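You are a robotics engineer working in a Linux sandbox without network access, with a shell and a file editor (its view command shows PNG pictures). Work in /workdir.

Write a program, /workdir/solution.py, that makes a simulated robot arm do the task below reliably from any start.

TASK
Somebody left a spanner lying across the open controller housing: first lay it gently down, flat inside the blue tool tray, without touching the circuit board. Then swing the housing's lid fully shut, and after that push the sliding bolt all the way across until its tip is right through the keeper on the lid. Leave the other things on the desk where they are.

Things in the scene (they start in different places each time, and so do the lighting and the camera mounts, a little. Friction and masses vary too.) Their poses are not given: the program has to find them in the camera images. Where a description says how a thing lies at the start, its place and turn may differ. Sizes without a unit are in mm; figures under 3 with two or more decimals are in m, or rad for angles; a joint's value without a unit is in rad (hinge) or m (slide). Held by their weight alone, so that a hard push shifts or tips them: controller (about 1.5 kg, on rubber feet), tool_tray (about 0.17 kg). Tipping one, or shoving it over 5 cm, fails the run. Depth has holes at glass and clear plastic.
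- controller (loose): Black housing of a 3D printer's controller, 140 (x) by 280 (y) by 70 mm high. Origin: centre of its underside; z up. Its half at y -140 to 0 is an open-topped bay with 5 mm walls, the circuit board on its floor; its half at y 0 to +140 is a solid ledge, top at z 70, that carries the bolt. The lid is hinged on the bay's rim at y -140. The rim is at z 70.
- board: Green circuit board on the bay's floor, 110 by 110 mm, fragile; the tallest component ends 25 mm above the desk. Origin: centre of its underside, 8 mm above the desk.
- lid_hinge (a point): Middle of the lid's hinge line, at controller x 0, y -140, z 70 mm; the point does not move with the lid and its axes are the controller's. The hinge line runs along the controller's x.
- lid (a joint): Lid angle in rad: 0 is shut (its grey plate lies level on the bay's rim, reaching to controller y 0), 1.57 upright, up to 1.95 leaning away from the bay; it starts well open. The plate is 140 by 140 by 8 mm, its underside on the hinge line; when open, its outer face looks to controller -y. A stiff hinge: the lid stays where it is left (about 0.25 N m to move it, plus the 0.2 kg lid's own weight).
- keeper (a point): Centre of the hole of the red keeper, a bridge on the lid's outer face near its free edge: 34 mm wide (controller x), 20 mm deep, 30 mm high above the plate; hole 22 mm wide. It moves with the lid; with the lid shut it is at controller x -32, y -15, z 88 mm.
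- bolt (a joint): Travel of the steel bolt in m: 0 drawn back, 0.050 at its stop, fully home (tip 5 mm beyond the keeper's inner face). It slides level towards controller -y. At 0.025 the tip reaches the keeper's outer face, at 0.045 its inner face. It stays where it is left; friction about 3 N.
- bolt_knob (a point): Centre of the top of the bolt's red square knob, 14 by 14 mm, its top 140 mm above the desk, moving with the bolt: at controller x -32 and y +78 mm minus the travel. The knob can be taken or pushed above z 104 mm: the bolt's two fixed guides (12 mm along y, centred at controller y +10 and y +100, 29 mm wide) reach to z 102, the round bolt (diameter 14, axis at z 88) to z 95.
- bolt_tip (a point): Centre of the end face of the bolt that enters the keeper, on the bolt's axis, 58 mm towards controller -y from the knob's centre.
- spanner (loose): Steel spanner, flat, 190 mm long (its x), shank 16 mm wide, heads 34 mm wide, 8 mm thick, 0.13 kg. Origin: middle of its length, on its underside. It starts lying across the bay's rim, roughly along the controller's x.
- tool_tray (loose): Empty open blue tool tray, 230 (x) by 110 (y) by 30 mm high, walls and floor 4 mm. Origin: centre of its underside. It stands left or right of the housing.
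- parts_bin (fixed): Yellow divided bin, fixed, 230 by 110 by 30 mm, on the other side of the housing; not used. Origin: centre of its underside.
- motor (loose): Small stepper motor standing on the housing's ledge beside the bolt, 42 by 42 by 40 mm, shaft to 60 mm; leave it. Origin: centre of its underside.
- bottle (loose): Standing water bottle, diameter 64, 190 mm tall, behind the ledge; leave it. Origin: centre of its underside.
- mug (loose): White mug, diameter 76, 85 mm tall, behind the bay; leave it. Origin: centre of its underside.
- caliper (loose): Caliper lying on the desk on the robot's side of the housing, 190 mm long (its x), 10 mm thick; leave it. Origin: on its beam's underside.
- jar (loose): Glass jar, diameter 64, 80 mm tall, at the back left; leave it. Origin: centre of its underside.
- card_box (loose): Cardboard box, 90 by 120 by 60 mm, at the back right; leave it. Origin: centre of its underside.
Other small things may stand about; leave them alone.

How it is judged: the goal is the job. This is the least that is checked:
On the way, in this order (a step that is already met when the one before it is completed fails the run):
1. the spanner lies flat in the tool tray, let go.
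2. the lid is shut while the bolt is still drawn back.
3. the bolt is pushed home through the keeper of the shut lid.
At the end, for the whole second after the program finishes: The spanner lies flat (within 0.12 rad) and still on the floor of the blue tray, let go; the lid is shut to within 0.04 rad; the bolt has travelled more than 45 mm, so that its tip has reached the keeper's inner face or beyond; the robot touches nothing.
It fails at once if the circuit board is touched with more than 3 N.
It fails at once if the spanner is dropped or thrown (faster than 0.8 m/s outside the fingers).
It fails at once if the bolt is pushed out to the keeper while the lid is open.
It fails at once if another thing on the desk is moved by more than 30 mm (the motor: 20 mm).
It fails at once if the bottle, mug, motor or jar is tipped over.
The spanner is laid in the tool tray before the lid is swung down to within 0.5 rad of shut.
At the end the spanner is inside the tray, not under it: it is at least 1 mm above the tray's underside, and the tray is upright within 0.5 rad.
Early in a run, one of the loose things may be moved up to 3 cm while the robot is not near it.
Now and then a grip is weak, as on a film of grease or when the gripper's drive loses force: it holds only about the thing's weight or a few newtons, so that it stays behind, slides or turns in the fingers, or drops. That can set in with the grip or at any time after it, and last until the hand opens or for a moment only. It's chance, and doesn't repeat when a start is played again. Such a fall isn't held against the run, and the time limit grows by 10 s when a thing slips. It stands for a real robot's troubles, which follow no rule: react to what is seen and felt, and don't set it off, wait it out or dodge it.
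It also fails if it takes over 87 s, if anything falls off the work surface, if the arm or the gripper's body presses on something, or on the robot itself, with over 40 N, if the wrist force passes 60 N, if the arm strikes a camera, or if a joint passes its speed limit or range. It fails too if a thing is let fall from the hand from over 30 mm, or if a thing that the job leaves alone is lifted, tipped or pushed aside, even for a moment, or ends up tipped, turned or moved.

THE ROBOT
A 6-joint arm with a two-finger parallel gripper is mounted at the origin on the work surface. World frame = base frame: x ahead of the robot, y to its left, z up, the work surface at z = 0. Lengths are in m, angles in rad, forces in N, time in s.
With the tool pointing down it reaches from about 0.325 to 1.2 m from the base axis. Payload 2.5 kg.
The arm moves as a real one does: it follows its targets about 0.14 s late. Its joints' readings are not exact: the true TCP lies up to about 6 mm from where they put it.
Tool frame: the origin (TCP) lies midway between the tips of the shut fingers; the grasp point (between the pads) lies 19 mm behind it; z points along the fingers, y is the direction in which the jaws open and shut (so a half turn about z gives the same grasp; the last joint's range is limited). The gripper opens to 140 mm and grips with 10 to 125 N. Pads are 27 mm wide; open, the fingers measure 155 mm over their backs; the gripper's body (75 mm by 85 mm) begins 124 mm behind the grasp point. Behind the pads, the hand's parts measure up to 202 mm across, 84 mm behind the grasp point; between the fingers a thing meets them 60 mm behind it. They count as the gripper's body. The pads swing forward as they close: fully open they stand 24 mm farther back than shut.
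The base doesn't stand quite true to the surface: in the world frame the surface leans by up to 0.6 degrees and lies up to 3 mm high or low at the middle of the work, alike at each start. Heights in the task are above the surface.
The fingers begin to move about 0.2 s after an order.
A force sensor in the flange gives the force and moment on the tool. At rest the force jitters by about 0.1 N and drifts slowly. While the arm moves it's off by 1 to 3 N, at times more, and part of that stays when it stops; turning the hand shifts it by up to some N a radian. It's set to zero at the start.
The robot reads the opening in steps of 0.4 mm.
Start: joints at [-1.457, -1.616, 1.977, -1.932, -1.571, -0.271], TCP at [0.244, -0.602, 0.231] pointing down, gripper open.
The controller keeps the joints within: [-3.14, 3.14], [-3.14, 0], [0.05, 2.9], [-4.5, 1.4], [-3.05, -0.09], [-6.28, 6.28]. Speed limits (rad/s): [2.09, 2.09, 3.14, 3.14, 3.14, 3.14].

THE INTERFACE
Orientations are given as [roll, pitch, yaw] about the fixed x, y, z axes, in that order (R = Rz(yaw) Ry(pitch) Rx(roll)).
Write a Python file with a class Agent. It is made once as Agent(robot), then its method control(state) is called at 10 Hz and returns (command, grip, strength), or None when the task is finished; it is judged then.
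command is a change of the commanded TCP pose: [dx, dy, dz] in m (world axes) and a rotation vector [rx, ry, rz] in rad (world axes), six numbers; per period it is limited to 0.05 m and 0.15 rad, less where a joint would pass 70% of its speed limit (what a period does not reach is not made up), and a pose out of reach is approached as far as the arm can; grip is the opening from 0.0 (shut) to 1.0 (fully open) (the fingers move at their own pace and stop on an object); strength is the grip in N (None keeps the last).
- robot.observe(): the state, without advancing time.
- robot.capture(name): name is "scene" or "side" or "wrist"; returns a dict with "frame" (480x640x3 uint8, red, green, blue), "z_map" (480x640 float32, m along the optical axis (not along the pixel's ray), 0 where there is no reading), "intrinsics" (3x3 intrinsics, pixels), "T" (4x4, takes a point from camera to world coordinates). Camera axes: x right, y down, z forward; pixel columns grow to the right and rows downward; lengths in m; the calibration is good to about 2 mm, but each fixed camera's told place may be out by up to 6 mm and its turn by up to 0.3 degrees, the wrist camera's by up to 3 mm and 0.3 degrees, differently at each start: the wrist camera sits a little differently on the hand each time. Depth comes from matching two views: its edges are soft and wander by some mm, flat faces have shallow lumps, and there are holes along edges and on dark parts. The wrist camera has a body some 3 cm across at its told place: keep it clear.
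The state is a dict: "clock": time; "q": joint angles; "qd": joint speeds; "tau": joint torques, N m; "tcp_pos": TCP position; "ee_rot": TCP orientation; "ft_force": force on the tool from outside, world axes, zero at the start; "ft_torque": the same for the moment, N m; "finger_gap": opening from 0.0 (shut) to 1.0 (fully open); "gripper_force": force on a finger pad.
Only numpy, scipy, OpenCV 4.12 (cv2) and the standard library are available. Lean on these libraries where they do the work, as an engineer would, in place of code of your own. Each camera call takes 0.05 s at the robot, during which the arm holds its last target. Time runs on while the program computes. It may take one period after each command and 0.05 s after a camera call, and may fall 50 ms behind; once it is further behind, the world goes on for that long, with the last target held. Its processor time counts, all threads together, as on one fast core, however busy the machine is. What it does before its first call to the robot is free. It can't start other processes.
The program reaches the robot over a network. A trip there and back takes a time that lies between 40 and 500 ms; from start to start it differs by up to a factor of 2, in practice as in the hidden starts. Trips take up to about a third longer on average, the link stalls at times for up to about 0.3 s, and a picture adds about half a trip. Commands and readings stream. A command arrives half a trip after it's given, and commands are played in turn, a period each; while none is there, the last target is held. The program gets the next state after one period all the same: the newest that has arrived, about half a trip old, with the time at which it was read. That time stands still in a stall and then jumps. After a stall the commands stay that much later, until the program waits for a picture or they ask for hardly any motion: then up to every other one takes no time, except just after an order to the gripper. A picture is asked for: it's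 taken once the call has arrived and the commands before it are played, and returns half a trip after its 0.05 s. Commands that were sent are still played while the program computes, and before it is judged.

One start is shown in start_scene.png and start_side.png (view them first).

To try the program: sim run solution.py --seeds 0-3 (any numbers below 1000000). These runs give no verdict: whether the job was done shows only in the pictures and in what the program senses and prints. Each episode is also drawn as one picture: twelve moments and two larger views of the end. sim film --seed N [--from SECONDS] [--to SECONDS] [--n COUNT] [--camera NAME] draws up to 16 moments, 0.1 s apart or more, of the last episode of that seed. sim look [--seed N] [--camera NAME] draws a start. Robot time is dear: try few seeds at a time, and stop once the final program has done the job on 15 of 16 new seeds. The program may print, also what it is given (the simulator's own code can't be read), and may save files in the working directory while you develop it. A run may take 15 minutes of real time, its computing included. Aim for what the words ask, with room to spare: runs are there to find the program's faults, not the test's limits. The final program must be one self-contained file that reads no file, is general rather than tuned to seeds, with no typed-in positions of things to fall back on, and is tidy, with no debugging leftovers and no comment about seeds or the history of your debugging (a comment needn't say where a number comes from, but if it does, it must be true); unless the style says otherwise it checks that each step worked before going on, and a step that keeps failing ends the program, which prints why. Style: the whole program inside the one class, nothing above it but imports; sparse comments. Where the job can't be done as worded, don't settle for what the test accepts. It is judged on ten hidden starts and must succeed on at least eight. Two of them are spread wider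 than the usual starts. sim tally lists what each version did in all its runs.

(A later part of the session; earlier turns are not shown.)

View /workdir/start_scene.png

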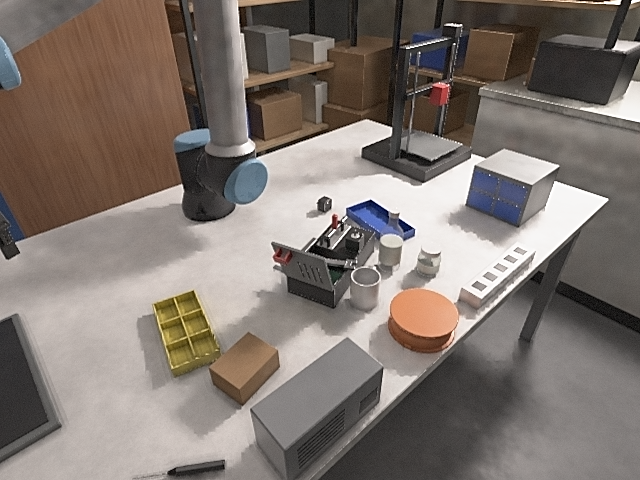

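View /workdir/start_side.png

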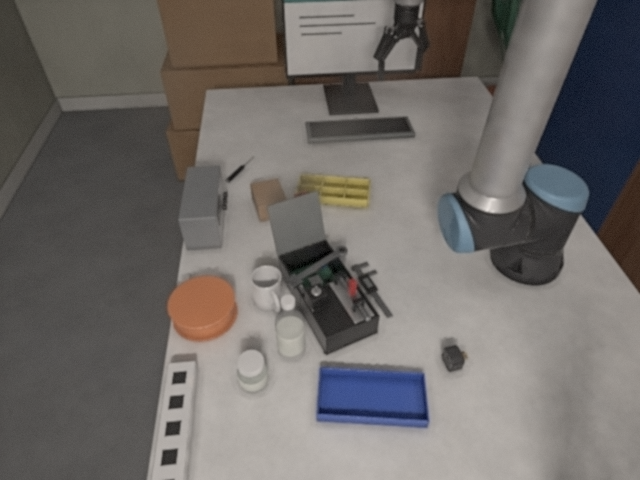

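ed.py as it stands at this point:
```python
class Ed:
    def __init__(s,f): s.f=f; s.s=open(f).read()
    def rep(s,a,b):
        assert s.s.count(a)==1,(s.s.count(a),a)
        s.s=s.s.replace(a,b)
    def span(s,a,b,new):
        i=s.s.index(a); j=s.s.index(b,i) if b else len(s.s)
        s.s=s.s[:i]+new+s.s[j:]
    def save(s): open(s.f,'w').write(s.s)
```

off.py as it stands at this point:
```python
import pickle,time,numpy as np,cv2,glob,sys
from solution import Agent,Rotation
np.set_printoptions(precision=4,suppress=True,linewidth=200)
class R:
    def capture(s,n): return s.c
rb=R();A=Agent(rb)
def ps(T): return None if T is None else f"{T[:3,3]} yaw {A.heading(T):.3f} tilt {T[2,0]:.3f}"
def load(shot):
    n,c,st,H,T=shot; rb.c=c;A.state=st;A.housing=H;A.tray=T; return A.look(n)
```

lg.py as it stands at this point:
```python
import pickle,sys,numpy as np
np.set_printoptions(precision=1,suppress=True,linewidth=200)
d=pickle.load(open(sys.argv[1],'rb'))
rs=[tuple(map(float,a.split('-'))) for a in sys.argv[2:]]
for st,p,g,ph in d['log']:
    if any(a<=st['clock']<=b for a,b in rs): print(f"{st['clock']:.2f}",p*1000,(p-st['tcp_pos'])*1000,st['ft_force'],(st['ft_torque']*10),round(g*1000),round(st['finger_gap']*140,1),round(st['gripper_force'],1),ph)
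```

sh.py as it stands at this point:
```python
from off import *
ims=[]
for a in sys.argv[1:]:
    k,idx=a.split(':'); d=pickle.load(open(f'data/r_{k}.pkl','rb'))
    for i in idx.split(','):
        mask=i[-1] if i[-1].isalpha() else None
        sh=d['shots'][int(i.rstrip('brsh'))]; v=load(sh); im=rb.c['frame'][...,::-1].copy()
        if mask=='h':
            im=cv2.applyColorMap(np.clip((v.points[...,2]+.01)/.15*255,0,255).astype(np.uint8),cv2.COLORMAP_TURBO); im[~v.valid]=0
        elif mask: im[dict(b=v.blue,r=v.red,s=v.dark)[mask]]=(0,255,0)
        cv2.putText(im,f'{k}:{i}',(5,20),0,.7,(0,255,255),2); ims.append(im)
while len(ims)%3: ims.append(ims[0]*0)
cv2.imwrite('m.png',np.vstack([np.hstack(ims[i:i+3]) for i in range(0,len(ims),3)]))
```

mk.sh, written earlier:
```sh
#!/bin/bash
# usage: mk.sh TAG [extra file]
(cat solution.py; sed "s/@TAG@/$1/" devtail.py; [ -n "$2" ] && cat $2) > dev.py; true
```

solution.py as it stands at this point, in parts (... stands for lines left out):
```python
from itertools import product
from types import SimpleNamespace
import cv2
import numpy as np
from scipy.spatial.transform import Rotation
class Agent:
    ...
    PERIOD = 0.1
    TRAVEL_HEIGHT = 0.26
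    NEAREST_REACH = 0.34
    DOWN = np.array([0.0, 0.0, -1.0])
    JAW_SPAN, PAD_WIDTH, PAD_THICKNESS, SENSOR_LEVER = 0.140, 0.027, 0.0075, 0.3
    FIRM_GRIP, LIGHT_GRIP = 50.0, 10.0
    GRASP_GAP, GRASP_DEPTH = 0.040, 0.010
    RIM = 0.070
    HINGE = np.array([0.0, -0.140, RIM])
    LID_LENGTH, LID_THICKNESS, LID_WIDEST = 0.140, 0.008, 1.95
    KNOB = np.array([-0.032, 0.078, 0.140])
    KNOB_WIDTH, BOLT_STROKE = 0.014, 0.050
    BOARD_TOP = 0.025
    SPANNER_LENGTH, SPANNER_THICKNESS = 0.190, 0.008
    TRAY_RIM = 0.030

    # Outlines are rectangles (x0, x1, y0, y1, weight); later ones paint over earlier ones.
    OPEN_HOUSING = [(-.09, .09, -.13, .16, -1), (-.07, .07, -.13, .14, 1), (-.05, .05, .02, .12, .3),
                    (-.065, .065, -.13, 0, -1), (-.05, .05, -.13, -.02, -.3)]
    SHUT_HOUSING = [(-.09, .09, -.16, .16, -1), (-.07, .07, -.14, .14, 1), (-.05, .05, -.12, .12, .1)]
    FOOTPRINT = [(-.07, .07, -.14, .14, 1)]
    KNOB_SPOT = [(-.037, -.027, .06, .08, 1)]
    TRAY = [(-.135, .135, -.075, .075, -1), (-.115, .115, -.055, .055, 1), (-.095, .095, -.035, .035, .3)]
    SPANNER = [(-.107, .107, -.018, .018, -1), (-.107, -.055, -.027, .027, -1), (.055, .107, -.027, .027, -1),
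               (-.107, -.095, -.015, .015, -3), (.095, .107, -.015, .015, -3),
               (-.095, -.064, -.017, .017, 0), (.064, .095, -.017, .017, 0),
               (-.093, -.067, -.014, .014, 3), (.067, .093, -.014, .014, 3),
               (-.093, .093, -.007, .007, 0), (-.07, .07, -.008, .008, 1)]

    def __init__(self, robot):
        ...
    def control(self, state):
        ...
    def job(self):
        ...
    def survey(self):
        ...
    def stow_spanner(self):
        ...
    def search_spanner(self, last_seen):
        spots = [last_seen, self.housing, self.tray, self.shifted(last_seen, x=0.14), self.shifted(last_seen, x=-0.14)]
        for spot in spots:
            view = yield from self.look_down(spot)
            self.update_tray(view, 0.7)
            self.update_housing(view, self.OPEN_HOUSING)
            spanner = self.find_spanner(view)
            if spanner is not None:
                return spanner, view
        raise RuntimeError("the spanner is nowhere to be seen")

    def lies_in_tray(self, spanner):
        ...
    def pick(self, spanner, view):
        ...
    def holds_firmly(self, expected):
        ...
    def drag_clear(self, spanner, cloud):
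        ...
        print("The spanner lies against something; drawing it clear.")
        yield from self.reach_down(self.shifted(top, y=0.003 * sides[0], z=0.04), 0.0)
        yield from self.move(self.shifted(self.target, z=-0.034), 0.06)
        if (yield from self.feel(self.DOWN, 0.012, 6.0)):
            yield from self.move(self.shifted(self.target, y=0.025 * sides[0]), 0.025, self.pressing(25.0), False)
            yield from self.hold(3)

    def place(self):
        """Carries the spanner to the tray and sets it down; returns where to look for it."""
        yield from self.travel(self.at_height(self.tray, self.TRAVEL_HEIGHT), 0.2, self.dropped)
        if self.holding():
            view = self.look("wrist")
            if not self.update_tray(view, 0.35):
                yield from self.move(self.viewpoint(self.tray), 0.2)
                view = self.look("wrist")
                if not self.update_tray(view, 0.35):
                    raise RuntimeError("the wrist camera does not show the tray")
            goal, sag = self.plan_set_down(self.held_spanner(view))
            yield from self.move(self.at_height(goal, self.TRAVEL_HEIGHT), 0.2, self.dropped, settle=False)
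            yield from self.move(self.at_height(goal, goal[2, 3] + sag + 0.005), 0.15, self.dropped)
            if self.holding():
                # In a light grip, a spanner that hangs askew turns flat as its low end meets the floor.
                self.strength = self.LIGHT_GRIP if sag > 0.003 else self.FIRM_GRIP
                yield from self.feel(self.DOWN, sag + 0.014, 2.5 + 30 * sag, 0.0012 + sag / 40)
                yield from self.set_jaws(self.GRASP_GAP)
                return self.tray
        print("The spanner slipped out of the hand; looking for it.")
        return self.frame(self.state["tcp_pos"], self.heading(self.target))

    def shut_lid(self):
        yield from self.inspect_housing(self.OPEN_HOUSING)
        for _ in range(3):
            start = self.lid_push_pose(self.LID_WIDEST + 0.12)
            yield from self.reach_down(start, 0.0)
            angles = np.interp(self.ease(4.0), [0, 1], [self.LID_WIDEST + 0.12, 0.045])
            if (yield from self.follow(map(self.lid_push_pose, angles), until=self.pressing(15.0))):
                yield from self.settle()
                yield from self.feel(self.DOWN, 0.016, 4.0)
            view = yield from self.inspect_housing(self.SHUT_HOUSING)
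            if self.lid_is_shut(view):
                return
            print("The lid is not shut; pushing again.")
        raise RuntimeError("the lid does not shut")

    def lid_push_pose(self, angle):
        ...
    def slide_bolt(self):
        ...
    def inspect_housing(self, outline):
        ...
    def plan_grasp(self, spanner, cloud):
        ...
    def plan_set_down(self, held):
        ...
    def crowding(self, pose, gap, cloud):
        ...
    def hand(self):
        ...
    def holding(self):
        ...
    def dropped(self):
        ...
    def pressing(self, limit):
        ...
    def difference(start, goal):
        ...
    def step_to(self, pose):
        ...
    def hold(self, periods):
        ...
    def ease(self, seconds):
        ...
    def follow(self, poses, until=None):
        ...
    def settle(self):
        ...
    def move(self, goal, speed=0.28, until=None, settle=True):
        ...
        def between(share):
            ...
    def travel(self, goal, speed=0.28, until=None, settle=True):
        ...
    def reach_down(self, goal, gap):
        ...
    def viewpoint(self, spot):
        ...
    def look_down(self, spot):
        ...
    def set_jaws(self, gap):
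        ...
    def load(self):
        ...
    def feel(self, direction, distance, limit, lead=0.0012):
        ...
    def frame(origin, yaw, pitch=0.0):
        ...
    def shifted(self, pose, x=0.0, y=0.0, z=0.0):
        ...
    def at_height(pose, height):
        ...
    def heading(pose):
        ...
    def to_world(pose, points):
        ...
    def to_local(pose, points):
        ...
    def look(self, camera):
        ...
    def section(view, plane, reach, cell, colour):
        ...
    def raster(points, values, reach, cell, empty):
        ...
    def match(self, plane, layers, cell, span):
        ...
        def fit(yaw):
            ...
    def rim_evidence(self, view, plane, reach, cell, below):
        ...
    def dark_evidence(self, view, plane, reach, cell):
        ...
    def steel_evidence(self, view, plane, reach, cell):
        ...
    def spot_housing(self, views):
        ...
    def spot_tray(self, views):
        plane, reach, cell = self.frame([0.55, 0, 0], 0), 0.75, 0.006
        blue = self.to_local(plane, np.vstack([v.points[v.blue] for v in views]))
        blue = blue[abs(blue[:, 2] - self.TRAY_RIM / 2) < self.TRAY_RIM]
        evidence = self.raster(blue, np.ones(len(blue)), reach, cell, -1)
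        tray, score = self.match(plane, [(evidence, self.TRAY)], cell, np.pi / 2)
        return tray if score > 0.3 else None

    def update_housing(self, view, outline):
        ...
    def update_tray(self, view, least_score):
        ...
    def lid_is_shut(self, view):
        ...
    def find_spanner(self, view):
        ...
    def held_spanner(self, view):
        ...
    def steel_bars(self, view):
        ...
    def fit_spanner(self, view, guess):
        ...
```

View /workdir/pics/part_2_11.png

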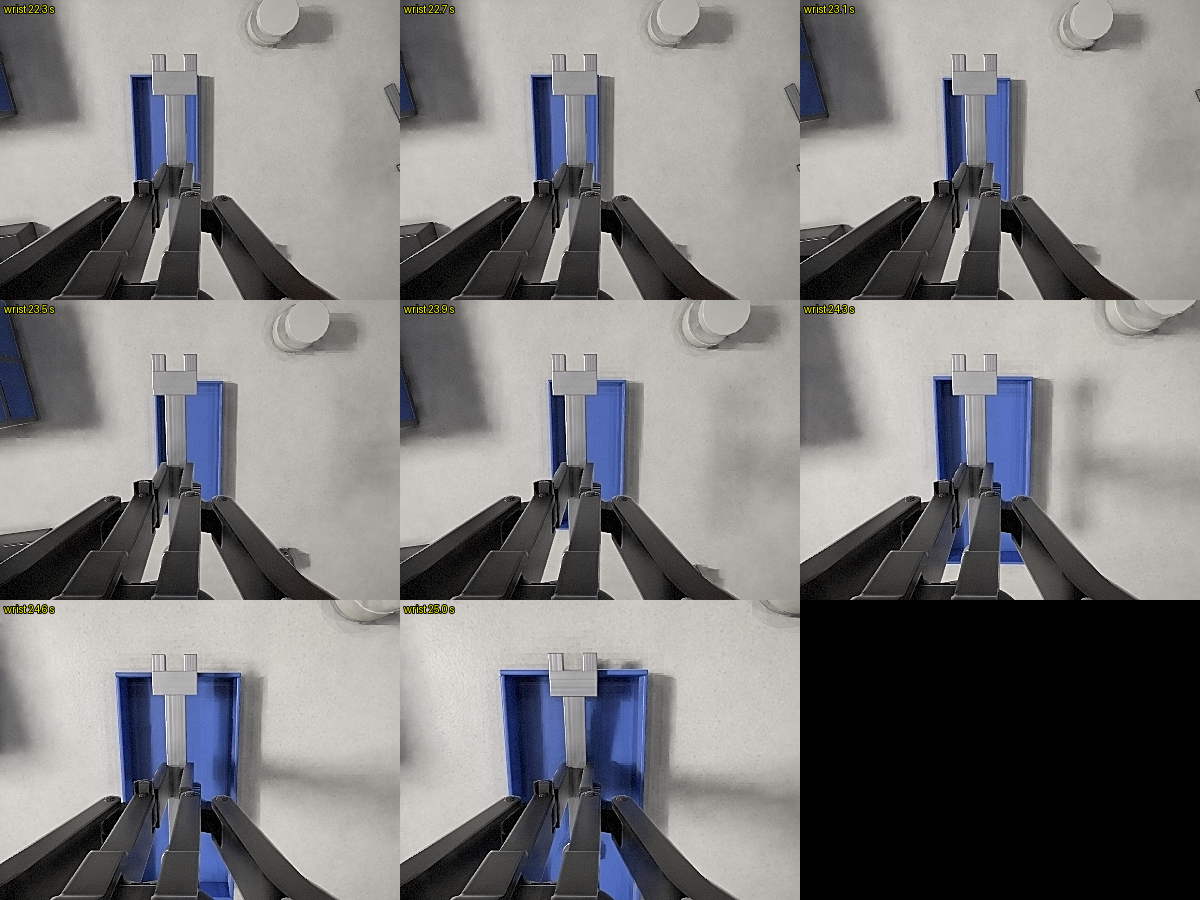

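```bash
cd /workdir; python3 - <<'E'
from ed import Ed
e=Ed('solution.py')
e.rep("    TRAY = [(-.135, .135, -.075, .075, -1), (-.115, .115, -.055, .055, 1), (-.095, .095, -.035, .035, .3)]","    TRAY = [(-.115, .115, -.055, .055, 1)]")
e.span("    def place(self):","    def shut_lid",'''    def place(self):
        """Carries the spanner to the tray and sets it down; returns where to look for it."""
        yield from self.travel(self.viewpoint(self.tray), 0.2, self.dropped)
        for clearance, speed in ((0.06, 0.15), (0.005, 0.07)):
            if self.dropped():
                break
            view = self.look("wrist")
            if not self.update_tray(view, 0.2):
                raise RuntimeError("the wrist camera does not show the tray")
            goal, sag = self.plan_set_down(self.held_spanner(view))
            yield from self.move(self.at_height(goal, self.target[2, 3]), 0.2, self.dropped, settle=False)
            yield from self.move(self.at_height(goal, goal[2, 3] + sag + clearance), speed, self.dropped)
        if self.dropped():
            print("The spanner slipped out of the hand; looking for it.")
            return self.frame(self.state["tcp_pos"], self.heading(self.target))
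        # In a light grip, a spanner that hangs askew turns flat as its low end meets the floor.
        self.strength = self.LIGHT_GRIP if sag > 0.003 else self.FIRM_GRIP
        yield from self.feel(self.DOWN, sag + 0.014, 2.5 + 30 * sag, 0.0012 + sag / 40)
        yield from self.set_jaws(self.GRASP_GAP)
        return self.tray

''')
e.rep("self.update_tray(view, 0.7)","self.update_tray(view, 0.65)")
e.save()
E
cat > t8.py <<'E'
from off import *
for f in sorted(glob.glob('data/r_*')):
    d=pickle.load(open(f,'rb')); vs=[load(s) for s in d['shots'][:2]]
    m=Agent.match;sc=[]
    def mm(*a): r=m(A,*a); sc.append(round(r[1],2)); return r
    A.match=mm; T=A.spot_tray(vs); Tf=d['shots'][-1][4]
    out=f"{f[7:14]} {(T[:2,3]*1000).round()} {sc[-1]}"
    for sh in d['shots'][2:]:
        v=load(sh)
        if np.linalg.norm(A.state['tcp_pos'][:2]-Tf[:2,3])<0.13:
            A.tray=T; ok=A.update_tray(v,0.2); out+=f" | g{A.state['finger_gap']:.1f} {(A.tray[:2,3]*1000).round()} {A.heading(A.tray):.2f} s{sc[-1]}"
    print(out)
E
python3 t8.py
```

```text
a_17310 [ 412. -444.] 1.0 | g0.1 [ 412. -462.] 0.09 s0.69 | g1.0 [ 414. -462.] 0.08 s0.72
a_20478 [ 556. -438.] 1.0 | g0.1 [ 574. -447.] 0.13 s0.7 | g1.0 [ 576. -447.] 0.13 s0.73
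b_11940 [ 460. -450.] 0.99 | g0.1 [ 445. -456.] 0.13 s0.61 | g1.0 [ 445. -456.] 0.13 s0.71
b_19045 [466. 396.] 1.0 | g0.1 [487. 389.] 0.13 s0.69 | g1.0 [487. 389.] 0.13 s0.72
b_23779 [ 478. -450.] 0.99 | g0.1 [ 452. -438.] -0.00 s0.51 | g1.0 [ 452. -438.] -0.00 s0.73
b_33543 [442. 354.] 1.0 | g0.1 [461. 344.] 0.09 s0.71 | g1.0 [461. 344.] 0.09 s0.7
b_35968 [ 448. -396.] 1.0 | g0.1 [ 470. -404.] 0.01 s0.67 | g1.0 [ 470. -404.] 0.01 s0.72
b_36756 [ 532. -378.] 1.0 | g0.1 [ 541. -371.] -0.19 s0.6 | g1.0 [ 541. -371.] -0.19 s0.7
c_12193 [544. 402.] 1.0 | g0.1 [529. 423.] -0.17 s0.54 | g1.0 [529. 423.] -0.17 s0.72
c_20622 [580. 282.] 1.0 | g1.0 [583. 257.] -0.15 s0.97
c_25122 [466. 378.] 1.0 | g0.1 [488. 378.] 0.08 s0.67 | g1.0 [488. 378.] 0.08 s0.73
c_51000 [406. 324.] 1.0 | g1.0 [420. 328.] -0.06 s0.84
d_20622 [580. 282.] 1.0 | g0.1 [583. 257.] -0.15 s0.54 | g1.0 [583. 257.] -0.15 s0.73
d_25122 [466. 378.] 1.0 | g0.1 [488. 380.] 0.08 s0.47 | g1.0 [488. 378.] 0.08 s0.73
d_51000 [406. 324.] 1.0 | g1.0 [420. 340.] 0.04 s0.97 | g1.0 [420. 340.] 0.04 s0.97 | g1.0 [420. 342.] 0.04 s0.97
```

```bash
cd /workdir; sed -i 's/self.update_tray(view, 0.65)/self.update_tray(view, 0.6)/; s/return tray if score > 0.3 else None/return tray if score > 0.5 else None/' solution.py; ./mk.sh e; sim run dev.py --seeds 11,30,35,40,41,43 | grep -v "  sp \|in tray False"
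```

```text
seed 11: ran (46.37 s, 1.47 s of it while the program computed)
  peaks (forces smoothed over 0.04 s; joint_speed as a share of its limit): {'wrist_N': 23.02, 'joint_speed': 0.43}
  printed:
      0.0 spot housing [ 0.55 -0.11  0.  ] yaw -1.060 tilt 0.000 1.3
      0.0 spot tray [0.544 0.402 0.   ] yaw -0.171 tilt 0.000 1.0
      3.8 housing [ 0.5376 -0.1124 -0.001 ] yaw -1.060 tilt 0.000 0.7 knob [-0.0326  0.074   0.1379]
      9.0 held [ 0.0048 -0.003   0.0092] yaw 0.020 tilt 0.000 gap 12.6 F 50.2
     13.3 tray [0.5293 0.4228 0.0021] yaw -0.171 tilt 0.000 0.56
     13.3 held [ 0.0043 -0.003   0.0092] yaw 0.020 tilt -0.000 gap 12.6 F 50.2
     15.9 tray [0.5297 0.4248 0.0019] yaw -0.171 tilt 0.000 0.46
     15.9 held [ 0.0048 -0.003   0.0088] yaw 0.030 tilt 0.004 gap 12.6 F 50.2
     19.5 feel True 5.6 of 14.4 F 9.7
     21.9 tray [0.5293 0.4228 0.0021] yaw -0.171 tilt 0.000 0.73
     21.9 housing False 0.09 knob [-0.0326  0.074   0.1379]
     21.9 in tray True [0.0001 0.0013 0.0076] yaw 0.014 tilt 0.005
     24.6 housing [ 0.5376 -0.1124 -0.001 ] yaw -1.060 tilt 0.000 0.8 knob [-0.0321  0.0745  0.1377]
     33.4 feel True 6.0 of 16.0 F 17.8
     35.2 housing [ 0.5393 -0.1114 -0.001 ] yaw -1.060 tilt 0.000 0.9 knob [-0.0322  0.0723  0.1376]
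     35.2 lid True 0.078
     40.6 feel False 48.3 of 48.3 F 3.6
     42.3 feel True 2.4 of 9.0 F 2.2
     44.7 housing [ 0.5376 -0.1124 -0.0011] yaw -1.060 tilt 0.000 0.91 knob [-0.0319  0.0278  0.1379]
     44.7 lid True 0.0781
    Done: spanner in the tray, lid shut, bolt home.
     44.7 data/r_e_12193.pkl
seed 30: ran (44.22 s, 1.4 s of it while the program computed)
  peaks (forces smoothed over 0.04 s; joint_speed as a share of its limit): {'wrist_N': 22.59, 'joint_speed': 0.41}
  printed:
      0.0 spot housing [0.51  0.065 0.   ] yaw 0.370 tilt 0.000 1.21
      0.0 spot tray [ 0.52 -0.27  0.  ] yaw -0.141 tilt 0.000 0.99
      4.1 housing [ 0.4988  0.0607 -0.0006] yaw 0.350 tilt 0.000 0.7 knob [-0.0324  0.0761  0.1377]
      9.2 held [ 0.0015 -0.0015  0.0092] yaw 0.020 tilt 0.011 gap 12.6 F 50.0
     12.1 tray [ 0.5333 -0.2618  0.0037] yaw -0.161 tilt 0.000 0.64
     12.1 held [ 0.0022 -0.003   0.0093] yaw 0.040 tilt 0.005 gap 12.6 F 49.9
     14.7 tray [ 0.5313 -0.2615  0.0032] yaw -0.161 tilt 0.000 0.46
     14.7 held [ 0.0021 -0.003   0.0089] yaw 0.040 tilt 0.004 gap 12.6 F 49.9
     18.1 feel True 5.6 of 14.3 F 16.6
     20.7 tray [ 0.5333 -0.2618  0.0035] yaw -0.161 tilt 0.000 0.72
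     20.7 housing False 0.34 knob [-0.0324  0.0761  0.1377]
     20.7 in tray True [-0.0021  0.0023  0.0076] yaw 0.004 tilt 0.009
     22.5 housing [ 0.4988  0.0607 -0.0007] yaw 0.350 tilt 0.000 0.81 knob [-0.0328  0.0755  0.1376]
     31.0 feel True 6.6 of 16.0 F 19.2
     32.9 housing [ 0.4981  0.0625 -0.0007] yaw 0.350 tilt 0.000 0.9 knob [-0.0324  0.0732  0.1375]
     32.9 lid True 0.0776
     37.9 feel False 49.2 of 49.2 F 3.5
     40.3 feel True 5.2 of 9.0 F 4.4
     42.7 housing [ 0.4981  0.0625 -0.0007] yaw 0.350 tilt 0.000 0.92 knob [-0.032   0.0277  0.1375]
     42.7 lid True 0.0775
    Done: spanner in the tray, lid shut, bolt home.
     42.7 data/r_e_16533.pkl
seed 35: ran (46.35 s, 1.49 s of it while the program computed)
  peaks (forces smoothed over 0.04 s; joint_speed as a share of its limit): {'wrist_N': 25.61, 'joint_speed': 0.44}
  printed:
      0.0 spot housing [0.51 0.09 0.  ] yaw 0.510 tilt 0.000 1.16
      0.0 spot tray [0.406 0.324 0.   ] yaw 0.169 tilt 0.000 1.0
      4.3 housing [ 0.5067  0.0836 -0.0028] yaw 0.480 tilt 0.000 0.7 knob [-0.0327  0.069   0.1379]
     10.5 feel False 12.0 of 12.0 F -0.0
     12.0 held [ 0.0002 -0.003   0.0103] yaw 0.030 tilt 0.005 gap 13.0 F 50.2
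     15.4 tray [ 0.4277  0.3155 -0.0006] yaw 0.149 tilt 0.000 0.68
     15.4 held [ 0.0007 -0.003   0.01  ] yaw 0.030 tilt 0.008 gap 13.0 F 50.2
     18.1 tray [ 0.4277  0.3155 -0.0002] yaw 0.149 tilt 0.000 0.45
     18.1 held [ 0.0002 -0.003   0.0095] yaw 0.030 tilt 0.016 gap 13.0 F 50.2
     21.5 feel True 5.3 of 15.6 F 17.5
     23.8 tray [ 0.4277  0.3155 -0.0005] yaw 0.149 tilt 0.000 0.73
     23.8 housing [ 0.5013  0.0853 -0.0037] yaw 0.480 tilt 0.000 0.62 knob [-0.0313  0.0676  0.1379]
     23.8 in tray True [-0.0003  0.0018  0.0077] yaw 0.008 tilt -0.001
     25.8 housing [ 0.5049  0.0827 -0.0028] yaw 0.480 tilt 0.000 0.8 knob [-0.0306  0.0686  0.138 ]
     34.0 feel True 4.5 of 16.0 F 19.9
     35.9 housing [ 0.5049  0.0827 -0.0028] yaw 0.480 tilt 0.000 0.9 knob [-0.0305  0.0693  0.1379]
     35.9 lid True 0.0778
     40.9 feel False 45.3 of 45.3 F 3.4
     42.5 feel True 3.2 of 9.0 F 7.3
     44.8 housing [ 0.5049  0.0827 -0.0029] yaw 0.480 tilt 0.000 0.92 knob [-0.0304  0.0291  0.1377]
     44.8 lid True 0.078
    Done: spanner in the tray, lid shut, bolt home.
     44.8 data/r_e_34932.pkl
seed 40: ran (43.55 s, 1.41 s of it while the program computed)
  peaks (forces smoothed over 0.04 s; joint_speed as a share of its limit): {'wrist_N': 18.56, 'joint_speed': 0.42}
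  printed:
      0.0 spot housing [0.595 0.03  0.   ] yaw -0.640 tilt 0.000 1.23
      0.0 spot tray [0.43 0.33 0.  ] yaw -0.111 tilt 0.000 1.0
      4.2 housing [ 0.5906  0.0208 -0.0049] yaw -0.640 tilt 0.000 0.72 knob [-0.0318  0.0785  0.1384]
      9.2 held [0.0019 0.     0.0117] yaw 0.030 tilt -0.014 gap 13.0 F 50.3
     12.8 tray [ 0.428   0.3483 -0.0034] yaw -0.071 tilt 0.000 0.58
     12.8 held [ 0.0025 -0.      0.0114] yaw 0.030 tilt -0.010 gap 13.0 F 50.3
     15.3 tray [ 0.428   0.3483 -0.002 ] yaw -0.071 tilt 0.000 0.44
     15.3 held [0.0022 0.     0.0107] yaw 0.030 tilt -0.006 gap 13.0 F 50.3
     17.9 feel True 2.5 of 14.5 F 15.6
     20.3 tray [ 0.428   0.3483 -0.0036] yaw -0.071 tilt 0.000 0.71
     20.3 housing False 0.24 knob [-0.0318  0.0785  0.1384]
     20.3 in tray True [-0.0032  0.0014  0.0075] yaw 0.012 tilt 0.002
     22.5 housing [ 0.5918  0.0224 -0.0048] yaw -0.640 tilt 0.000 0.81 knob [-0.031   0.0768  0.1379]
     29.9 feel True 1.8 of 16.0 F 14.8
     31.9 housing [ 0.5918  0.0224 -0.0049] yaw -0.650 tilt 0.000 0.88 knob [-0.0321  0.0767  0.1382]
     31.9 lid True 0.0779
     37.1 feel False 52.7 of 52.7 F 3.5
     39.8 feel True 7.0 of 9.0 F 3.1
     42.0 housing [ 0.5918  0.0224 -0.0048] yaw -0.650 tilt 0.000 0.91 knob [-0.0321  0.0271  0.138 ]
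     42.0 lid True 0.0777
    Done: spanner in the tray, lid shut, bolt home.
     42.0 data/r_e_39901.pkl
seed 41: ran (43.09 s, 1.39 s of it while the program computed)
  peaks (forces smoothed over 0.04 s; joint_speed as a share of its limit): {'wrist_N': 18.43, 'joint_speed': 0.38}
  printed:
      0.0 spot housing [ 0.495 -0.08   0.   ] yaw 0.600 tilt 0.000 1.03
      0.0 spot tray [ 0.394 -0.426  0.   ] yaw -0.001 tilt 0.000 0.99
      3.9 housing [ 0.498  -0.0949  0.0029] yaw 0.560 tilt 0.000 0.7 knob [-0.0321  0.0645  0.1375]
      8.8 held [ 0.004  -0.003   0.0094] yaw 0.030 tilt -0.002 gap 12.2 F 49.8
     12.0 tray [ 0.404  -0.43    0.0063] yaw -0.031 tilt 0.000 0.66
     12.0 held [ 0.005  -0.003   0.0092] yaw 0.020 tilt 0.002 gap 12.2 F 49.8
     14.4 tray [ 0.4041 -0.428   0.006 ] yaw -0.031 tilt 0.000 0.48
     14.4 held [ 0.0033 -0.003   0.0089] yaw 0.030 tilt 0.002 gap 12.2 F 49.8
     18.2 feel True 6.9 of 14.2 F 11.3
     20.5 tray [ 0.402  -0.4299  0.0064] yaw -0.031 tilt 0.000 0.73
     20.5 housing False 0.27 knob [-0.0321  0.0645  0.1375]
     20.5 in tray True [-0.      0.0037  0.0078] yaw 0.001 tilt -0.000
     22.4 housing [ 0.498  -0.0949  0.003 ] yaw 0.560 tilt 0.000 0.81 knob [-0.0316  0.0642  0.1381]
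     31.6 feel True 10.0 of 16.0 F 15.8
     33.5 housing [ 0.498  -0.0949  0.0029] yaw 0.560 tilt 0.000 0.91 knob [-0.0318  0.0649  0.1376]
     33.5 lid True 0.0781
     38.0 feel False 40.9 of 40.9 F 3.5
     39.4 feel True 3.0 of 9.0 F 5.8
     41.6 housing [ 0.4963 -0.096   0.003 ] yaw 0.560 tilt 0.000 0.93 knob [-0.0296  0.0285  0.1375]
     41.6 lid True 0.0781
    Done: spanner in the tray, lid shut, bolt home.
     41.6 data/r_e_11399.pkl
seed 43: ran (44.2 s, 1.47 s of it while the program computed)
  peaks (forces smoothed over 0.04 s; joint_speed as a share of its limit): {'wrist_N': 22.05, 'joint_speed': 0.37}
  printed:
      0.0 spot housing [ 0.495 -0.05   0.   ] yaw -0.120 tilt 0.000 1.21
      0.0 spot tray [ 0.478 -0.3    0.   ] yaw -0.001 tilt 0.000 0.99
      3.9 housing [ 0.4938 -0.0599 -0.0002] yaw -0.160 tilt 0.000 0.7 knob [-0.0321  0.0757  0.1375]
      9.0 held [ 0.0016 -0.003   0.0103] yaw 0.030 tilt 0.000 gap 12.6 F 50.1
     11.5 tray [ 0.478  -0.284   0.0036] yaw -0.031 tilt 0.000 0.6
     11.5 held [ 0.0026 -0.003   0.0099] yaw 0.030 tilt 0.002 gap 12.6 F 50.0
     14.1 tray [ 0.478  -0.284   0.0039] yaw -0.031 tilt 0.000 0.46
     14.1 held [ 0.0014 -0.0015  0.0099] yaw 0.020 tilt -0.001 gap 12.6 F 50.1
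     18.0 feel True 6.4 of 14.1 F 16.9
     20.5 tray [ 0.478  -0.284   0.0036] yaw -0.031 tilt 0.000 0.74
     20.5 housing False 0.47 knob [-0.0321  0.0757  0.1375]
     20.5 in tray True [-0.0003 -0.0203  0.0075] yaw 0.001 tilt 0.009
     22.4 housing [ 0.4938 -0.0599 -0.0003] yaw -0.160 tilt 0.000 0.83 knob [-0.032   0.075   0.1379]
     31.5 feel True 6.9 of 16.0 F 15.5
     33.4 housing [ 0.4938 -0.0599 -0.0003] yaw -0.170 tilt 0.000 0.9 knob [-0.0326  0.0744  0.1377]
     33.4 lid True 0.078
     38.6 feel False 50.4 of 50.4 F 3.5
     40.2 feel True 2.7 of 9.0 F 4.2
     42.6 housing [ 0.4938 -0.0599 -0.0003] yaw -0.170 tilt 0.000 0.93 knob [-0.0332  0.0287  0.1379]
     42.6 lid True 0.0779
    Done: spanner in the tray, lid shut, bolt home.
     42.6 data/r_e_31155.pkl
seed 11 drawn, picture: /workdir/pics/film_28_11.png
seed 30 drawn, picture: /workdir/pics/film_28_30.png
seed 35 drawn, picture: /workdir/pics/film_28_35.png
seed 40 drawn, picture: /workdir/pics/film_28_40.png
seed 41 drawn, picture: /workdir/pics/film_28_41.png
seed 43 drawn, picture: /workdir/pics/film_28_43.png
6 run
```

```bash
cd /workdir; cat > t9.py <<'E'
from off import *
for f in sorted(glob.glob('data/r_[abe]_*')):
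    d=pickle.load(open(f,'rb')); S=d['shots']
    v=load(S[2]); c0=v.pose[2,3]; s0=A.find_spanner(v); A.update_housing(v,A.OPEN_HOUSING); H=A.housing.copy()
    def ledge(v):
        x,y,z=A.to_local(H,v.points[v.valid]).T; return np.median(z[(x>0)&(x<.06)&(y>.01)&(y<.1)&(abs(z-.07)<.008)])
    def top(v):
        x,y,z=A.to_local(s0,v.points[v.valid]).T; return np.median(z[(x>0)&(x<.06)&(abs(y)<.004)])
    l0,t0=ledge(v),top(v)
    v=load(S[3]); c1=v.pose[2,3]; l1,t1=ledge(v),top(v)
    # lid contact height
    zs=[p[2] for (st,p,g,ph),(st2,p2,g2,ph2) in zip(d['log'],d['log'][1:]) if ph=='feel' and ph2=='' and g==0 and st['finger_gap']<.01 and 0.06<p[2]<0.095]
    err=(H[2,3]+.0778-zs[-1])*1000
    print(f[7:14],f"err {err:5.1f}  dz ledge {(l1-l0)*1000:5.2f} sp {(t1-t0)*1000:5.2f}  resid {err+(t1-t0)*1000*.405/(c0-c1):5.1f} {err+(l1-l0)*1000*.405/(c0-c1):5.1f}  H {H[2,3]*1000:.1f}")
d=pickle.load(open('data/r_e_31155.pkl','rb')); S=d['shots']
v=load(S[2]); A.update_housing(v,A.OPEN_HOUSING); H=A.housing; T=S[7][4]; print(A.to_local(H,T[:3,3]))
for ac in (0,-.01,-.02,-.03): print(ac,[A.crowding(A.shifted(T,y=ac),g,A.tall_things) for g in (.016,.04,.05)])
E
python3 t9.py; sim film --seed 43 --from 13.5 --to 19 --n 8 --camera scene
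```

```text
a_17310 err   1.0  dz ledge  0.58 sp  0.54  resid   2.9   3.0  H -1.0
a_20478 err   0.9  dz ledge  0.41 sp  0.48  resid   2.5   2.3  H -1.1
b_11940 err   0.2  dz ledge  0.50 sp  0.50  resid   1.9   1.9  H -1.0
b_19045 err   4.9  dz ledge -0.12 sp -0.12  resid   4.5   4.5  H 3.4
b_23779 err  -0.3  dz ledge  0.30 sp -0.18  resid  -0.9   0.8  H -1.1
b_33543 err  -0.7  dz ledge  0.07 sp  0.37  resid   0.5  -0.5  H -1.2
b_35968 err   1.9  dz ledge  0.36 sp  0.35  resid   3.2   3.2  H 0.8
b_36756 err  -1.4  dz ledge  0.56 sp  0.49  resid   0.3   0.5  H -3.1
e_11399 err   4.2  dz ledge -0.20 sp -0.16  resid   3.7   3.5  H 2.9
e_12193 err   0.4  dz ledge -0.50 sp -0.39  resid  -1.0  -1.4  H -1.0
e_16533 err   1.0  dz ledge -0.11 sp -0.16  resid   0.4   0.6  H -0.6
e_31155 err   1.3  dz ledge -0.01 sp  0.24  resid   2.1   1.3  H -0.2
e_34932 err  -1.1  dz ledge  0.48 sp  0.50  resid   0.6   0.5  H -2.8
e_39901 err  -3.9  dz ledge  1.05 sp  1.04  resid  -0.5  -0.4  H -4.9
[ 0.0201 -0.2237  0.0041]
0 [np.int64(1531), np.int64(1539), np.int64(1549)]
-0.01 [np.int64(350), np.int64(350), np.int64(350)]
-0.02 [np.int64(109), np.int64(109), np.int64(109)]
-0.03 [np.int64(55), np.int64(55), np.int64(55)]
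picture: /workdir/pics/part_3_43.png
```

View /workdir/pics/part_3_43.png

```bash
cd /workdir; python3 lg.py data/r_e_31155.pkl 12-17 | cut -c1-110; python3 sh.py e_31155:5,6,7 ; cat > t10.py <<'E'
from off import *
d=pickle.load(open('data/r_e_31155.pkl','rb')); S=d['shots']
v=load(S[2]); A.update_housing(v,A.OPEN_HOUSING); H=A.housing; T=S[7][4]
L=A.to_local(A.shifted(T,y=-.02),A.tall_things); L=L[(abs(L[:,0])<.042)&(abs(L[:,1])<.09)]
for z in np.arange(.085,.22,.01):
    m=(L[:,2]>z)&(L[:,2]<z+.01)
    if m.any(): print(round(z,3),m.sum(),np.percentile(L[m,1],[0,5,20]),L[m][L[m,1].argmin()])
E
python3 t10.py
```

View /workdir/m.png

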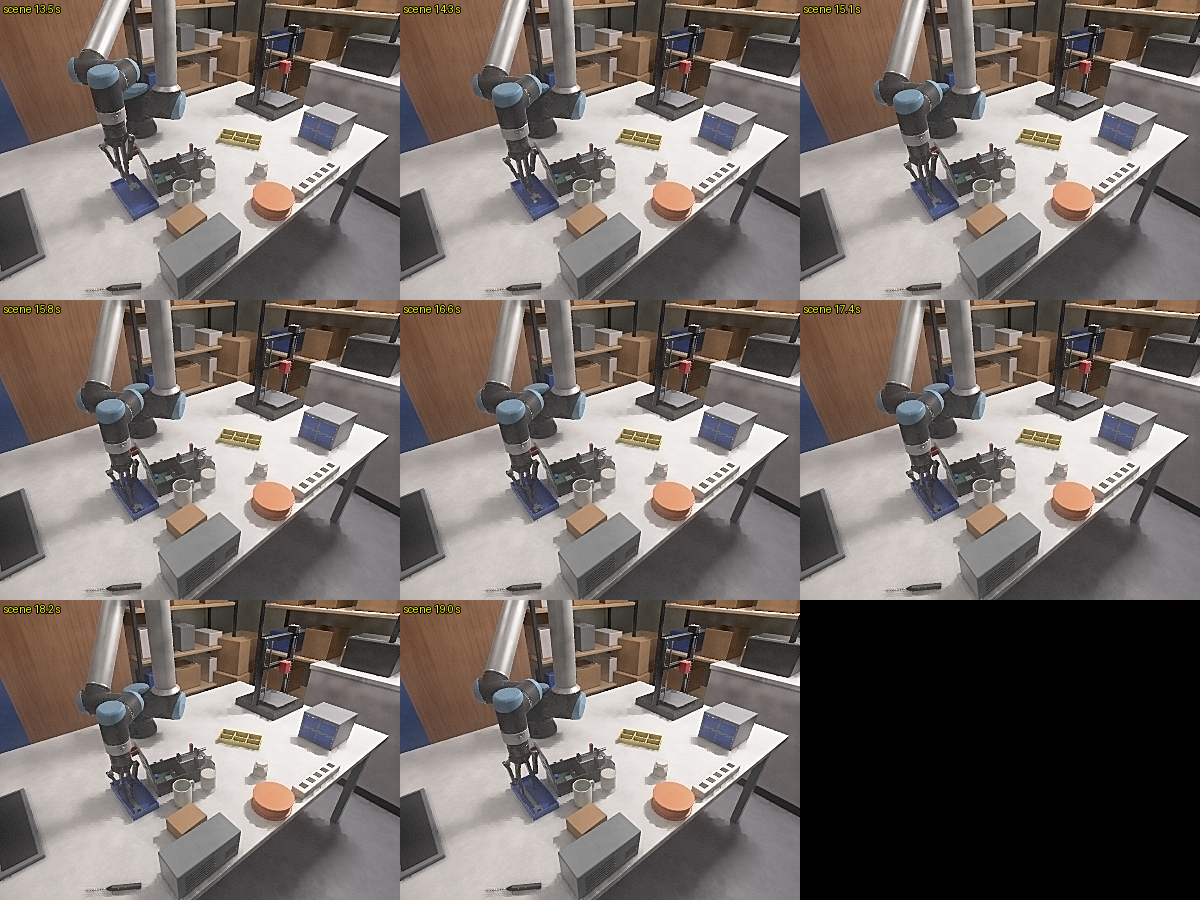

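```text
12.01 [ 443.9 -300.4  260. ] [30.1 -0.6  0.2] [-4.  -0.1 -2.8] [-0.1 -0.3  0.1] 0 12.6 50.0 
12.11 [ 459.4 -300.7  260. ] [40.8 -0.7  0.2] [-5.  -0.3 -2. ] [0.1 0.6 0.2] 0 12.6 50.0 
12.21 [ 470.7 -300.8  260. ] [41.9 -0.6  0.1] [-3.6  0.5 -1.5] [-0.2  0.3  0.1] 0 12.6 50.0 
12.31 [ 474.8 -300.9  260. ] [32.  -0.4  0. ] [-2.9  0.2 -1.7] [-0.3 -0.6 -0.2] 0 12.6 50.1 
12.41 [ 474.8 -300.9  257.5] [17.7 -0.2 -2.4] [-2.6  0.5 -1.4] [-0.2 -1.5  0.1] 0 12.6 50.1 
12.51 [ 474.8 -300.9  250.3] [ 7.1 -0.1 -9.6] [-2.5  0.5 -1.6] [-0.2 -2.5  0.1] 0 12.6 50.1 
12.61 [ 474.8 -300.9  238.6] [  1.8  -0.1 -20.8] [-2.7  0.1 -1.6] [ 0.1 -2.3  0.3] 0 12.6 50.1 
12.71 [ 474.8 -300.9  223.1] [  0.4   0.  -33.4] [-3.2 -0.2 -1.5] [-0.1 -1.3  0.2] 0 12.6 50.1 
12.81 [ 474.8 -300.9  204.5] [  0.    0.1 -45.1] [-2.9 -0.2 -1.5] [-0.  -0.9  0.3] 0 12.6 50.1 
12.90 [ 474.8 -300.9  183.7] [ -0.1   0.1 -55.7] [-3.4 -0.2 -0. ] [-0.  -0.8  0.1] 0 12.6 50.1 
13.01 [ 474.8 -300.9  161.9] [ -0.1   0.2 -61.4] [-2.9 -0.6 -1. ] [ 0.  -0.9  0.3] 0 12.6 50.1 
13.11 [ 474.8 -300.9  140.1] [ -0.2   0.2 -65.1] [-2.8  0.7 -1.6] [-0.1 -0.8  0.1] 0 12.6 50.1 
13.21 [ 474.8 -300.9  119.3] [ -0.2   0.2 -65.5] [-3.2 -0.1 -1.6] [ 0.  -0.9  0.3] 0 12.6 50.1 
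13.31 [ 474.8 -300.9  100.7] [ -0.2   0.2 -62.6] [-3.4  1.1 -1.1] [-0.  -0.7  0.1] 0 12.6 50.1 
13.41 [ 474.8 -300.9   85.2] [ -0.1   0.2 -56.6] [-2.2  0.6 -2.2] [-0.2 -0.6  0.1] 0 12.6 50.1 
13.51 [ 474.8 -300.9   73.5] [ -0.1   0.1 -47.7] [-3.4 -0.1 -2.2] [ 0.  -0.8  0.3] 0 12.6 50.1 
13.61 [ 474.8 -300.9   66.3] [  0.   -0.  -36.5] [-3.6  0.2 -1.7] [ 0.1 -0.8  0.2] 0 12.6 50.1 
13.71 [ 474.8 -300.9   63.8] [  0.1  -0.1 -23.4] [-3.   0.4 -1.7] [-0.1 -0.8  0. ] 0 12.6 50.1 
13.81 [ 474.8 -300.9   63.8] [  0.1  -0.2 -11.6] [-3.   0.5 -2.6] [-0.1 -0.8  0. ] 0 12.6 50.0 
13.91 [ 474.8 -300.9   63.8] [ 0.3 -0.3 -4.1] [-3.4  0.2 -2.8] [-0.  -0.9  0.1] 0 12.6 50.0 
14.01 [ 474.8 -300.9   63.8] [ 0.3 -0.3 -0.8] [-2.8  0.4 -2.7] [-0.1 -0.8  0. ] 0 12.6 50.1 
14.11 [ 476.  -302.5   63.8] [ 1.3 -1.7 -0. ] [-3.2  0.6 -1.6] [-0.2 -0.9  0.1] 0 12.6 50.1 
14.51 [ 476.  -302.5   62.2] [ 1.3 -1.7 -1.5] [-3.2  0.6 -1.3] [-0.2 -0.9  0. ] 0 12.6 50.1 
14.60 [ 476.  -302.5   57.4] [ 1.  -1.3 -6.3] [-3.1  0.5 -1.1] [ 0.2 -0.5  0. ] 0 12.6 50.1 
14.71 [ 476.  -302.5   50.1] [  0.3  -0.4 -13.2] [-3.   0.3 -1.2] [-0.4 -1.   0. ] 0 12.6 50.1 
14.81 [ 476.  -302.5   41.2] [  0.1  -0.1 -20.2] [-2.4 -0.  -0.9] [-0.2 -0.8  0.1] 0 12.6 50.1 
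14.91 [ 476.  -302.5   31.6] [ -0.    0.  -25.3] [-3.9  0.1 -1.7] [-0.  -0.9  0.2] 0 12.6 50.1 
15.01 [ 476.  -302.5   22.7] [  0.   -0.  -27.3] [-2.9 -0.2 -1.1] [-0.1 -0.8  0.2] 0 12.6 50.1 
15.11 [ 476.  -302.5   15.4] [  0.    0.  -26.1] [-3.  -0.1 -1.1] [-0.  -0.7  0.1] 0 12.6 50.1 
15.21 [ 476.  -302.5   10.6] [  0.   -0.  -21.7] [-2.7 -0.3 -0.5] [ 0.1 -0.6  0.2] 0 12.6 50.1 
15.31 [ 476.  -302.5    9. ] [  0.1  -0.1 -14.6] [-2.7  0.4 -1.3] [-0.1 -0.7  0.1] 0 12.6 50.1 
15.41 [ 476.  -302.5    9. ] [ 0.2 -0.1 -7.5] [-2.8 -0.1 -1.5] [ 0.1 -0.7  0.2] 0 12.6 50.1 
15.51 [ 476.  -302.5    9. ] [ 0.2 -0.2 -2.7] [-2.6  0.6 -2. ] [-0.2 -0.6  0. ] 0 12.6 50.1 
15.61 [ 476.  -302.5    9. ] [ 0.2 -0.2 -0.5] [-3.3  0.2 -1.8] [-0.  -0.9  0.1] 0 12.6 50.1 feel
15.71 [ 476.  -302.5    9. ] [ 0.2 -0.2  0. ] [-3.4  0.3 -1.6] [-0.1 -0.9  0.1] 0 12.6 50.1 feel
15.81 [ 476.  -302.5    9. ] [ 0.1 -0.1  0.1] [-3.2  0.6 -1.9] [-0.1 -1.1  0. ] 0 12.6 50.1 feel
15.91 [ 476.  -302.5    8.6] [ 0.1 -0.1 -0.3] [-3.4  0.2 -1.9] [-0.2 -0.9  0.1] 0 12.6 50.1 feel
16.01 [ 476.  -302.5    8.2] [ 0.1 -0.1 -0.7] [-3.7  0.8 -1.7] [-0.1 -1.   0.1] 0 12.6 50.1 feel
16.11 [ 476.  -302.5    7.8] [ 0.1 -0.1 -1. ] [-3.2  0.5 -2. ] [-0.1 -1.   0.1] 0 12.6 50.1 feel
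16.21 [ 476.  -302.5    7.4] [ 0.1 -0.1 -1.1] [-3.4  0.4 -1.8] [-0.2 -0.9  0. ] 0 12.6 50.1 feel
16.31 [ 476.  -302.5    7. ] [ 0.1 -0.1 -1.1] [-3.  -0.3 -1.3] [-0.1 -0.8  0.1] 0 12.6 50.1 feel
16.37 [ 476.  -302.5    6.7] [ 0.1 -0.1 -1.2] [-3.5 -0.6 -1.6] [ 0.  -0.7  0.3] 0 12.6 50.1 feel
16.37 [ 476.  -302.5    6.7] [ 0.1 -0.1 -1.2] [-3.5 -0.6 -1.6] [ 0.  -0.7  0.3] 0 12.6 50.1 feel
16.61 [ 476.  -302.5    6.3] [ 0.1 -0.1 -0.7] [-3.  -0.2 -1.2] [ 0.2 -0.6  0.2] 0 12.6 50.1 feel
16.71 [ 476.  -302.5    5.9] [ 0.1 -0.1 -1. ] [-2.7 -0.6 -1.8] [ 0.1 -0.7  0.3] 0 12.6 50.1 feel
16.81 [ 476.  -302.5    5.5] [ 0.1 -0.1 -1.2] [-2.2 -0.2 -1.4] [-0.  -0.5  0.2] 0 12.6 50.1 feel
16.91 [ 476.  -302.5    5.1] [ 0.1 -0.1 -1.2] [-2.8 -0.  -1.6] [ 0.1 -0.7  0.3] 0 12.6 50.1 feel
0.085 3 [0.022  0.0221 0.0223] [-0.022   0.022   0.0874]
0.115 1 [0.0896 0.0896 0.0896] [0.0416 0.0896 0.1224]
0.125 20 [0.0387 0.0852 0.0884] [0.0278 0.0387 0.1323]
0.135 50 [0.0453 0.0856 0.087 ] [-0.0401  0.0453  0.1418]
0.145 89 [0.0312 0.0654 0.0855] [-0.0411  0.0312  0.1545]
0.155 149 [0.0387 0.0835 0.0844] [-0.0385  0.0387  0.158 ]
0.165 219 [0.0402 0.0812 0.0831] [-0.0393  0.0402  0.1717]
0.175 272 [0.0461 0.0792 0.0815] [-0.0366  0.0461  0.1777]
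0.185 393 [0.0499 0.0556 0.0702] [-0.0413  0.0499  0.188 ]
0.195 657 [0.0641 0.0722 0.0764] [-0.035   0.0641  0.1956]
```

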